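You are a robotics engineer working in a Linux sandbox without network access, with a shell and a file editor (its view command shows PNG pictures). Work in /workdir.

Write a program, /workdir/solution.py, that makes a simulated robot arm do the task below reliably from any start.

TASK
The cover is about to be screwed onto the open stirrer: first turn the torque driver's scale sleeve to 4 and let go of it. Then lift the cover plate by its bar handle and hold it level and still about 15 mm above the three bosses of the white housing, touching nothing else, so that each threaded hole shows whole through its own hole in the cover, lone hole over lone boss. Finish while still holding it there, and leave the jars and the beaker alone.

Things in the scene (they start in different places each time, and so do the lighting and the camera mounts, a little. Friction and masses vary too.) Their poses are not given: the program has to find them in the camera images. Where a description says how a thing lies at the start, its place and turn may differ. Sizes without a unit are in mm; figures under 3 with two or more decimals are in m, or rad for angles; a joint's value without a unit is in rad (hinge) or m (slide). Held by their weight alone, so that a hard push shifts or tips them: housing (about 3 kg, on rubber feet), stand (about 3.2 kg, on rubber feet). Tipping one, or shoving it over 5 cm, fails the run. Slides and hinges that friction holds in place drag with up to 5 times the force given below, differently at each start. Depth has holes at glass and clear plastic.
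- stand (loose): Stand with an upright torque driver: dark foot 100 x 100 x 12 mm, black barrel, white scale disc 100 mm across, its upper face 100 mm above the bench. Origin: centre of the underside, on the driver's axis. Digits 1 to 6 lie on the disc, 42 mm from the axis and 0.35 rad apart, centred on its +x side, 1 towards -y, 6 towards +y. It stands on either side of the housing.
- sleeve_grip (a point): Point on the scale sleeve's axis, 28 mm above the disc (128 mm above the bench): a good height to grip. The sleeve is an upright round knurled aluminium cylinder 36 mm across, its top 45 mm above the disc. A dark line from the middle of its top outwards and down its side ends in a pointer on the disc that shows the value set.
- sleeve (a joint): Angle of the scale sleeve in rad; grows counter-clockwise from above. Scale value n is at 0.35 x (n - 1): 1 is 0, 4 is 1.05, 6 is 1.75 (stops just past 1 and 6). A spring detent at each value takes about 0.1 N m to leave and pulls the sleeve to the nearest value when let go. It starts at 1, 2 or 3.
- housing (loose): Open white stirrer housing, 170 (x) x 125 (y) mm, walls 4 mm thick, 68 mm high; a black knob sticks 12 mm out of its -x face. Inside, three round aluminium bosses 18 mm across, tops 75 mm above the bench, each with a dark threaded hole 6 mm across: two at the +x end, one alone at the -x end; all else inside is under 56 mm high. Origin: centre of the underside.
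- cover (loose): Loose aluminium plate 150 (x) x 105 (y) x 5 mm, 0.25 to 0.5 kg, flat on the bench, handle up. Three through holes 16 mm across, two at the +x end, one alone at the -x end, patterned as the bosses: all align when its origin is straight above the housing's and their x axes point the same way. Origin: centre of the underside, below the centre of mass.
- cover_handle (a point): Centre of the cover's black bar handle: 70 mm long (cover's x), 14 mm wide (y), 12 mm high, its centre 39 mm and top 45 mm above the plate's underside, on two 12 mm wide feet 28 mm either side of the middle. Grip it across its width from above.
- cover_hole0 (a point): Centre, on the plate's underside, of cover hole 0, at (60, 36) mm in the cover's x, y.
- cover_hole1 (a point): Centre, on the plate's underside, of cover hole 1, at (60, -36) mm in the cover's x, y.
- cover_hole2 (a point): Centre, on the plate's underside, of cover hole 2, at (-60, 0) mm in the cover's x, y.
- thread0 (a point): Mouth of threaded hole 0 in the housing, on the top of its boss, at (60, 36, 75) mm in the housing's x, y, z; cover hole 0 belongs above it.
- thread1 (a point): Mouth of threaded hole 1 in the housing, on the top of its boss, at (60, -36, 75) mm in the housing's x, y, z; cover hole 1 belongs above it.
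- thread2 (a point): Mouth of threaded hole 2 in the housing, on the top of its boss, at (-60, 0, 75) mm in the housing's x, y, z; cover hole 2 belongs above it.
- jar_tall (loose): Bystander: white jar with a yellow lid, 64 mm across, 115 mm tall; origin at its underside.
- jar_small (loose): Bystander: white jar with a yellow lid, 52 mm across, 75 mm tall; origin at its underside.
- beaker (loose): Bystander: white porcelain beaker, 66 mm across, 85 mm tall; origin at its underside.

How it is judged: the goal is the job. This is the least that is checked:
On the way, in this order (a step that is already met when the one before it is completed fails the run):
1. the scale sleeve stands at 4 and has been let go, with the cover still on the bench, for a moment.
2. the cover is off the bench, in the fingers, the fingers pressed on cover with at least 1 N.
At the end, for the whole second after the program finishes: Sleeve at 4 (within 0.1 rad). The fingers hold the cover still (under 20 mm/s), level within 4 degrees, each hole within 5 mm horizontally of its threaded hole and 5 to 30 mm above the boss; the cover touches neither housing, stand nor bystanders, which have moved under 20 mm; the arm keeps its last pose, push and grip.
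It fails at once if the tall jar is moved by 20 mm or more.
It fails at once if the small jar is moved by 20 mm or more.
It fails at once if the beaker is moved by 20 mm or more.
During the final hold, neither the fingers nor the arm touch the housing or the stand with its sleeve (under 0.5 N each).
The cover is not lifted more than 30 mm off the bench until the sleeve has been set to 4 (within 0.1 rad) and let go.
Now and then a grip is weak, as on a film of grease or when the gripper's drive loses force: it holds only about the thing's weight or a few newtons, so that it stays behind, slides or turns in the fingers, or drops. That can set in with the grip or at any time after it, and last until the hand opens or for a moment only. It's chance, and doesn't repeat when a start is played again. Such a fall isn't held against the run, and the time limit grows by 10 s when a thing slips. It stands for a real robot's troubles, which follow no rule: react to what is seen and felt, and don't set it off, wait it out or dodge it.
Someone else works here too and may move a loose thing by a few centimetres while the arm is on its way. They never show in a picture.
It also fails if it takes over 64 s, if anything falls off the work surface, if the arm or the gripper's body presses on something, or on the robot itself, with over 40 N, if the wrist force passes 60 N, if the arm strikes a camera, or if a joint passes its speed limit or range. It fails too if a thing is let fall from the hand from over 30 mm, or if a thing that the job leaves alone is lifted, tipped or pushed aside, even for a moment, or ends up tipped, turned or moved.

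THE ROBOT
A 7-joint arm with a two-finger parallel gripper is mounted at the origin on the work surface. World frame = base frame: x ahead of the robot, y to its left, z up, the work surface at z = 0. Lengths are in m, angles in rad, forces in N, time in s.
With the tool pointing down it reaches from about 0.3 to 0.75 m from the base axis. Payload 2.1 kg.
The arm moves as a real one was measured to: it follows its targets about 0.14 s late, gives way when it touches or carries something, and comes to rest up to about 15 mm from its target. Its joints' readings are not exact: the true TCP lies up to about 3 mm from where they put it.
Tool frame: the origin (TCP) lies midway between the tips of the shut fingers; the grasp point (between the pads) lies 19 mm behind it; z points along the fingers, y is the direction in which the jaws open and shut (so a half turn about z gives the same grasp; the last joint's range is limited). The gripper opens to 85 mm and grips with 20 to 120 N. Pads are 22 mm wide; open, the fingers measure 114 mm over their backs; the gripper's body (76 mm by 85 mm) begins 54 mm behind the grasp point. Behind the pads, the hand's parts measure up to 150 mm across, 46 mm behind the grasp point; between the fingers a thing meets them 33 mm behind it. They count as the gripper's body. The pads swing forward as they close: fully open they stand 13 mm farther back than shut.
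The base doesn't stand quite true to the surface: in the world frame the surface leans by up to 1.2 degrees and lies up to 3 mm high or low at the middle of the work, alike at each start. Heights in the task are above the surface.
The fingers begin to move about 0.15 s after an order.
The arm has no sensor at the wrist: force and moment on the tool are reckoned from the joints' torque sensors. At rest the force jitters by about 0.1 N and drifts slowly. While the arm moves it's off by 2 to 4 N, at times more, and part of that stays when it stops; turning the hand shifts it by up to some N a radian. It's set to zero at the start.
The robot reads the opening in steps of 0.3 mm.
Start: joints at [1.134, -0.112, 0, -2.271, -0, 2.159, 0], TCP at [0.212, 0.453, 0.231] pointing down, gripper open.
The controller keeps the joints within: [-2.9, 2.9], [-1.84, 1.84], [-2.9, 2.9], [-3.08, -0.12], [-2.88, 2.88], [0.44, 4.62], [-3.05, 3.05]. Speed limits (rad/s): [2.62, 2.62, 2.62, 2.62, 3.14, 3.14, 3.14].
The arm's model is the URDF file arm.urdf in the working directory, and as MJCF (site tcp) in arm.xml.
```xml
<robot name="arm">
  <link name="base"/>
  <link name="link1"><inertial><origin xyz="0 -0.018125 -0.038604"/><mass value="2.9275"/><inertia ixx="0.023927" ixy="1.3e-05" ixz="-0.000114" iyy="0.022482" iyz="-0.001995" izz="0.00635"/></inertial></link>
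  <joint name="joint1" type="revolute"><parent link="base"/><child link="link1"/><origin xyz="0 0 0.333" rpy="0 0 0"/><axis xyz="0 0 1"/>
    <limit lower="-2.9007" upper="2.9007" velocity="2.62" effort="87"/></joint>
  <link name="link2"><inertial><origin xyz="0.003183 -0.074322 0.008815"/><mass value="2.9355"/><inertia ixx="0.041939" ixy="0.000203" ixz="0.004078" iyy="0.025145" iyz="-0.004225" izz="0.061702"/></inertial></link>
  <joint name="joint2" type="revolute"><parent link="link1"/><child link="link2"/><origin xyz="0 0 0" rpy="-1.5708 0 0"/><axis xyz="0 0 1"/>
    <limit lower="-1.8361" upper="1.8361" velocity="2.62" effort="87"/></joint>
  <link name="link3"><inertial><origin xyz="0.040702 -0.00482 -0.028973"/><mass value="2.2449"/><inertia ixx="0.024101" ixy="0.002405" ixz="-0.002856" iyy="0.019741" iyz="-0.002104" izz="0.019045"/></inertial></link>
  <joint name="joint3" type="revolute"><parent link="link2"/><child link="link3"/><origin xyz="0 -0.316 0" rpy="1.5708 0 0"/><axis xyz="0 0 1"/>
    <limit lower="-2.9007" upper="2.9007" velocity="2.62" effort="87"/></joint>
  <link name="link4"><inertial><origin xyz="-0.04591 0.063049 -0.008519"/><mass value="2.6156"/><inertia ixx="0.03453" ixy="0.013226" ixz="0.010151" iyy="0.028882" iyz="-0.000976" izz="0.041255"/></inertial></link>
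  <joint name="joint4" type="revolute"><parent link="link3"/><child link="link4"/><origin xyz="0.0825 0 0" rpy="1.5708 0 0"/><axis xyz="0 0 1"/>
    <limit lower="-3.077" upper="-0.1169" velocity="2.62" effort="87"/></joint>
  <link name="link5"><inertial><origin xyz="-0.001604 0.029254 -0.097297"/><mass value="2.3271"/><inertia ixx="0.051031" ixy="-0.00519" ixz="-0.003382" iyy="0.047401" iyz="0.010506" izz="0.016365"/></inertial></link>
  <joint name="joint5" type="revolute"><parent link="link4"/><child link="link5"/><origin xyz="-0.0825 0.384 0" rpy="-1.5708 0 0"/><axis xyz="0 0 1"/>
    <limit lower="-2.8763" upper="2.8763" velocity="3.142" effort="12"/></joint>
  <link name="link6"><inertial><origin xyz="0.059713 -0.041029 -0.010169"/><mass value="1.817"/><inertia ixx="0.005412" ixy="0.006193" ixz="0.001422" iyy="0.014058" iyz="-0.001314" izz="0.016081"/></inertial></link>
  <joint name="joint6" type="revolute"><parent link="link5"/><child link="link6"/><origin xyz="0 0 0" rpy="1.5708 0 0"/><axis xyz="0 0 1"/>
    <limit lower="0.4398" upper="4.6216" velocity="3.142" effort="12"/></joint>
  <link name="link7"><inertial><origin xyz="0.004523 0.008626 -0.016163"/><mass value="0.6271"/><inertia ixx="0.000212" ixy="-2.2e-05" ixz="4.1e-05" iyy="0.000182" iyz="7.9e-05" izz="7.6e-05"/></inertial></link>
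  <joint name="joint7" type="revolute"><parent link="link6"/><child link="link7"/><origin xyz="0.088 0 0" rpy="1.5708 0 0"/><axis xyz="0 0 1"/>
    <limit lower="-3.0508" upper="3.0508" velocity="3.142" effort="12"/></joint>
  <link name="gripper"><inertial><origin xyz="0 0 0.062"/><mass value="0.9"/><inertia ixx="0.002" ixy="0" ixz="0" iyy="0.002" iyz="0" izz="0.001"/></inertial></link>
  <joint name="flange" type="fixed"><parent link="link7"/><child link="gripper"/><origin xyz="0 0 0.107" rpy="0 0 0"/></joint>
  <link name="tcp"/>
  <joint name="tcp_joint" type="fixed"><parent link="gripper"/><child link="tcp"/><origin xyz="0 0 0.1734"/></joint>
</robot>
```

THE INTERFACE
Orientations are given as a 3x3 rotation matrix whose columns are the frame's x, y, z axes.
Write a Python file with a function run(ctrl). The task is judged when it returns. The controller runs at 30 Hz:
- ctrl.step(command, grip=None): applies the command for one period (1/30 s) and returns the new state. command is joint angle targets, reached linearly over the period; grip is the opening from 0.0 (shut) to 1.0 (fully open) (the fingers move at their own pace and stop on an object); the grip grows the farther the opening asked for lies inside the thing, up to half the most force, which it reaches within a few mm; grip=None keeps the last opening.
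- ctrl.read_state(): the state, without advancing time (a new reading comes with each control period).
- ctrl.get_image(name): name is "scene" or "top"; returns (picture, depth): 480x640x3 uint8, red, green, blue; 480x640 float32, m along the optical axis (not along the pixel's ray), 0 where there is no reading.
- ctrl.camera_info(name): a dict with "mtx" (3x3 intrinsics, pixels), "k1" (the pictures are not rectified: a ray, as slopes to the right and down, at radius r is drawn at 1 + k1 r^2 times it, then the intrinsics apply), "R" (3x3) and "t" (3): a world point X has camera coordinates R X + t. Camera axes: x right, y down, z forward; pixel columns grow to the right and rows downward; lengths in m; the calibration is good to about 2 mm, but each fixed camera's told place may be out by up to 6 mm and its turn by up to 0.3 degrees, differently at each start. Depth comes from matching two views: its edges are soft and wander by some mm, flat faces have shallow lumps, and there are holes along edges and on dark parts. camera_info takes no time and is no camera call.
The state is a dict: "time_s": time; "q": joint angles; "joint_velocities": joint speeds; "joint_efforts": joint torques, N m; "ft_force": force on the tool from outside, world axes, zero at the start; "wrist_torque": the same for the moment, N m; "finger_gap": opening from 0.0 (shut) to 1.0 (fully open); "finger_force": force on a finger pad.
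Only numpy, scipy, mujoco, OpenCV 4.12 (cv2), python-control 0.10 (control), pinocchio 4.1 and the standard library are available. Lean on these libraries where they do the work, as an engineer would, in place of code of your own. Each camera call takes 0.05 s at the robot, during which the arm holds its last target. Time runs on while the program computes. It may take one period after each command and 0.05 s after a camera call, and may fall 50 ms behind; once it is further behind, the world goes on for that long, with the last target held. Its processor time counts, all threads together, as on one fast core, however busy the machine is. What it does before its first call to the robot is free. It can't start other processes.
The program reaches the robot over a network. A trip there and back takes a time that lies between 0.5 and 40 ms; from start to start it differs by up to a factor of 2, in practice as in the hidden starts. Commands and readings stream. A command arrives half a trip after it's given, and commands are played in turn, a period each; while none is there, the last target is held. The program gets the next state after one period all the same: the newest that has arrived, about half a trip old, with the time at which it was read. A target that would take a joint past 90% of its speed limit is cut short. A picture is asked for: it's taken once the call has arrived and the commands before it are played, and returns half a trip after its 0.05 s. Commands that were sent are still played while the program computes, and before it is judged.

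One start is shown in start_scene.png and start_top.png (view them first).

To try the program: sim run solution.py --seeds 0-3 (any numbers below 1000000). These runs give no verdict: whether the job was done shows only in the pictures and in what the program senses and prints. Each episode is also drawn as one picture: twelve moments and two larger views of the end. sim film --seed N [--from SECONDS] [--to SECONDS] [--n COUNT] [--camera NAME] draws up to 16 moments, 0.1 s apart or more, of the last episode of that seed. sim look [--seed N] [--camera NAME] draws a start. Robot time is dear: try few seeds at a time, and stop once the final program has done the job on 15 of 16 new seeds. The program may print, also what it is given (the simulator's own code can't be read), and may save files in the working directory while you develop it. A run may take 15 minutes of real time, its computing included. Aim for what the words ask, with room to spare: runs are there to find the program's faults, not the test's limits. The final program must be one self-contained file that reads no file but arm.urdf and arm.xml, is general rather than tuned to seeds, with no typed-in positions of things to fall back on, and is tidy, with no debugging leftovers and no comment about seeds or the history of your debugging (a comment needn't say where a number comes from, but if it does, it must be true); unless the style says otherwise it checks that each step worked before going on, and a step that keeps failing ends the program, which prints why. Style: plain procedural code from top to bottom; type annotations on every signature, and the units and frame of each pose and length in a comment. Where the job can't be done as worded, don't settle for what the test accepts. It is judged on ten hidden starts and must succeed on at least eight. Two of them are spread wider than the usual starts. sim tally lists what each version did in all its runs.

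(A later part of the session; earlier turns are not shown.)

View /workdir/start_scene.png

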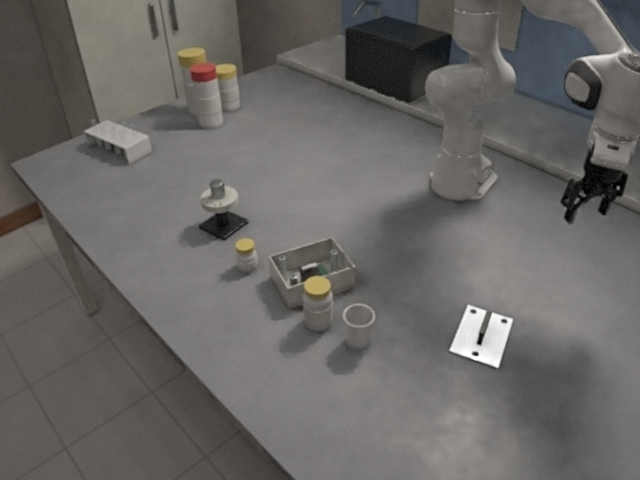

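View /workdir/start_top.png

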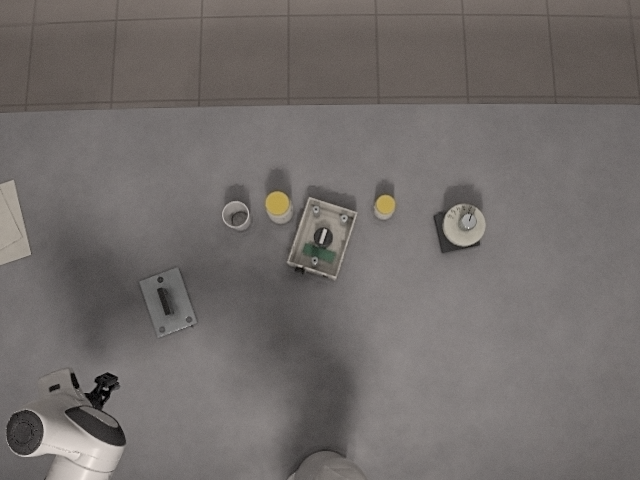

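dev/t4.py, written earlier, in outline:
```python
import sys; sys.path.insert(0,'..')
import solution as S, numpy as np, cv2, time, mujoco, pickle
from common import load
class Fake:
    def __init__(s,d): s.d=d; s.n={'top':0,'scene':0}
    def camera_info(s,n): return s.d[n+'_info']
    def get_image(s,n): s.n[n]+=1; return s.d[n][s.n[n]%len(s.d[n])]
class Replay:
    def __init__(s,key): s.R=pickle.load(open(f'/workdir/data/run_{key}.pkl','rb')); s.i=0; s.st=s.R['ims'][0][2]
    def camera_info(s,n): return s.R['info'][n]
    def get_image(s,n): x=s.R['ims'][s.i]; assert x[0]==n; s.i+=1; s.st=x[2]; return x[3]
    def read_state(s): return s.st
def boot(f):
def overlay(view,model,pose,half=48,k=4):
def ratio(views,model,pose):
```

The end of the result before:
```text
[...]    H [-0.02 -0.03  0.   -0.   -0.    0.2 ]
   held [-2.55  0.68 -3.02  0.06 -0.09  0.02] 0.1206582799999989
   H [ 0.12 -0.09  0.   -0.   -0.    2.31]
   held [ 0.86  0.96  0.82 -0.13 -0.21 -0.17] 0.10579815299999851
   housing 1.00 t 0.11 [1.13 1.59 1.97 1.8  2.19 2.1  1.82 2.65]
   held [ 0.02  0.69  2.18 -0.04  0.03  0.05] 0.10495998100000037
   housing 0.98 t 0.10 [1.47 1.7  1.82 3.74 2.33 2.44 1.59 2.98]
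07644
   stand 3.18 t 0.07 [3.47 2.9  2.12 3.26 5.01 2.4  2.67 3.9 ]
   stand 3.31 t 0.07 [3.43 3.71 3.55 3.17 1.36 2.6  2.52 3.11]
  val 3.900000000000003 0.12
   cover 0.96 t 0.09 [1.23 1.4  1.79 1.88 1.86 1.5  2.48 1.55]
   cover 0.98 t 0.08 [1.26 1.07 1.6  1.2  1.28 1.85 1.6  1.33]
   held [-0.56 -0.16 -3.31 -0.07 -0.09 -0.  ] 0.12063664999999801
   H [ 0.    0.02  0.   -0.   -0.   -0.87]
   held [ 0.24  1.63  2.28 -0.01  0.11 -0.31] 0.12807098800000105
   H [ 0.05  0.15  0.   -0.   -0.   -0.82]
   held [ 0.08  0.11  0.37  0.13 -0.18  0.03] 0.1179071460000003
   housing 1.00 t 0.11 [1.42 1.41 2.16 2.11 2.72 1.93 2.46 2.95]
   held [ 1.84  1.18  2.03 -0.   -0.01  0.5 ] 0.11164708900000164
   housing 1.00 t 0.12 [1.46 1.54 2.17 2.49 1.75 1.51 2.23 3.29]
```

```bash
cd /workdir/dev; cat > t5.py <<'E'
from t4 import *
from dataclasses import replace
ims=[]
for key in ('75510','33222','07644'):
    r,v,L=boot(Replay(key)); print(key)
    for _ in range(6): S.look(r)
    r.hold=np.linalg.inv(S.hand_now(r))@L.cover; row=[]
    for k in range(4):
        v=S.look(r); hand=S.hand_now(r); b=hand@r.hold; u=[replace(x,signed=False) for x in v]
        out=[]
        for vs in (u,u[:1],v[:1]):
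            c,_=S.search(vs,S.COVER,[b],S.shift_grid(.012,.001)); c=S.refine(vs,S.COVER,c,S.LEVEL); out.append((S.difference(c,b)*1e3)[[0,1,5]]); 
            if vs is u: c0=c
        f=S.refine(u,S.COVER,c,S.FREE)
        print(' ',k,*out,'sup %.2f'%S.support(v[0],S.COVER,c),'free',S.difference(f,c)*1e3)
        if k in (1,3): row+=[overlay(x,S.COVER,c,k=5) for x in v]
        res=[]
        for dz,dp in ((0,0),(3,0),(5,0),(7,0),(10,0),(15,0),(0,.04),(0,-.07),(0,.07),(0,.15)):
            hold=S.make_pose(S.ORIGIN,pitch=dp)@np.linalg.inv(hand)@S.nudged(c,S.UP*dz*1e-3)
            _,fs=S.search(u,S.COVER,[hand@hold],S.shift_grid(.0045 if k>1 else .018,.0015,(-.003,0,.003)))
            _,ss=S.search(u,S.COVER,[hand@S.make_pose(S.ORIGIN,pitch=a)@hold for a in S.ticks(.3,.06)],S.shift_grid(.015,.003,tuple(np.arange(-.024,.001,.003))))
            res.append(ss/fs)
        print('      ',np.array(res))
    ims.append(np.hstack(row))
cv2.imwrite('../pics/z.png',np.vstack(ims))
E
OMP_NUM_THREADS=1 OPENBLAS_NUM_THREADS=1 python3 t5.py
```

View /workdir/pics/z.png

```text
75510
  0 [ 3.16  0.07 -1.53] [  2.3    0.22 -14.45] [  2.29   0.22 -14.45] sup 0.67 free [ 0.98 -0.21 -0.24 -8.09 -7.48 17.54]
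       [1.   1.01 1.03 1.03 1.02 1.03 0.97 1.08 0.96 1.1 ]
  1 [-1.51 -3.49  0.4 ] [-1.75 -3.3  -0.56] [-1.73 -3.29 -0.69] sup 0.94 free [ 0.18 -0.21  0.14 -4.13  6.82  1.15]
       [1.01 1.01 1.01 1.14 1.24 1.24 1.   1.11 0.98 1.18]
  2 [-1.9  -3.04 -8.27] [-2.17 -3.24 -3.98] [-2.1  -3.05 -6.31] sup 0.78 free [ 0.09 -0.37 -0.61  1.06  1.71  1.13]
       [1.05 1.04 1.1  1.19 1.34 1.46 1.   1.12 0.98 1.07]
  3 [-1.13 -2.28 -6.12] [-2.57 -2.23 -9.88] [-2.74 -2.27 -8.23] sup 0.75 free [ 0.84 -0.37 -1.06  3.36 12.29  1.5 ]
       [0.99 0.99 1.02 1.1  1.24 1.56 1.01 1.12 1.02 1.12]
33222
  0 [-4.96  2.83 -2.1 ] [-5.04  2.86 -2.17] [-5.01  2.84 -2.11] sup 0.98 free [  0.36  -0.02  -0.24   7.37 -21.35   5.35]
       [0.98 0.98 0.98 1.05 1.11 1.26 1.   1.1  1.02 1.11]
  1 [-4.87  6.3  -0.2 ] [-4.8   6.15 -0.56] [-4.8   6.14 -0.52] sup 1.00 free [-0.09  0.11 -0.28  3.   -2.73  0.73]
       [1.   1.   1.02 1.08 1.15 1.2  1.06 1.03 1.08 1.17]
  2 [-4.33  6.97 -3.07] [ -3.24   7.66 -14.27] [ -3.3    7.7  -13.21] sup 0.71 free [ -0.28   0.06   1.39 -14.38  -7.7    7.35]
       [0.97 0.98 0.99 1.01 1.08 1.21 1.   1.01 1.01 1.12]
  3 [-5.06  6.19 10.05] [ 5.17 11.27  1.16] [ -5.42   7.7  -15.22] sup 0.85 free [ 0.43 -0.51  1.32 -6.16 -0.73 11.66]
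       [0.98 0.98 0.98 0.99 1.08 1.25 1.04 1.   1.07 1.09]
07644
  0 [-1.25  1.2  -3.45] [-0.42 -0.31  8.82] [-0.43 -0.32  9.67] sup 0.96 free [ -0.24   0.45  -1.02  12.03 -10.09  -0.71]
       [1.   1.01 1.04 1.06 1.14 1.24 1.04 1.01 1.02 1.18]
  1 [-0.37  2.31 -7.61] [-0.63  1.64 -4.52] [-0.63  1.64 -4.55] sup 1.00 free [ 0.17  0.05 -1.35  0.72  4.5  -2.54]
       [0.99 0.99 1.04 1.13 1.14 1.19 1.02 0.99 1.09 1.21]
  2 [-0.05  2.12  1.15] [-1.07  8.3   2.69] [-0.15  2.24 -3.79] sup 0.75 free [ 0.01 -0.2  -0.52  9.51 -9.48  7.6 ]
       [1.   1.   1.02 1.   1.05 1.41 1.06 1.07 1.14 1.22]
  3 [0.61 1.9  7.44] [ 3.2  12.96 -6.37] [3.51 1.8  5.83] sup 0.73 free [-2.42 -0.   -0.23  1.71 -7.68  6.53]
       [1.   1.   0.99 1.01 1.06 1.37 1.03 1.09 1.12 1.21]
```

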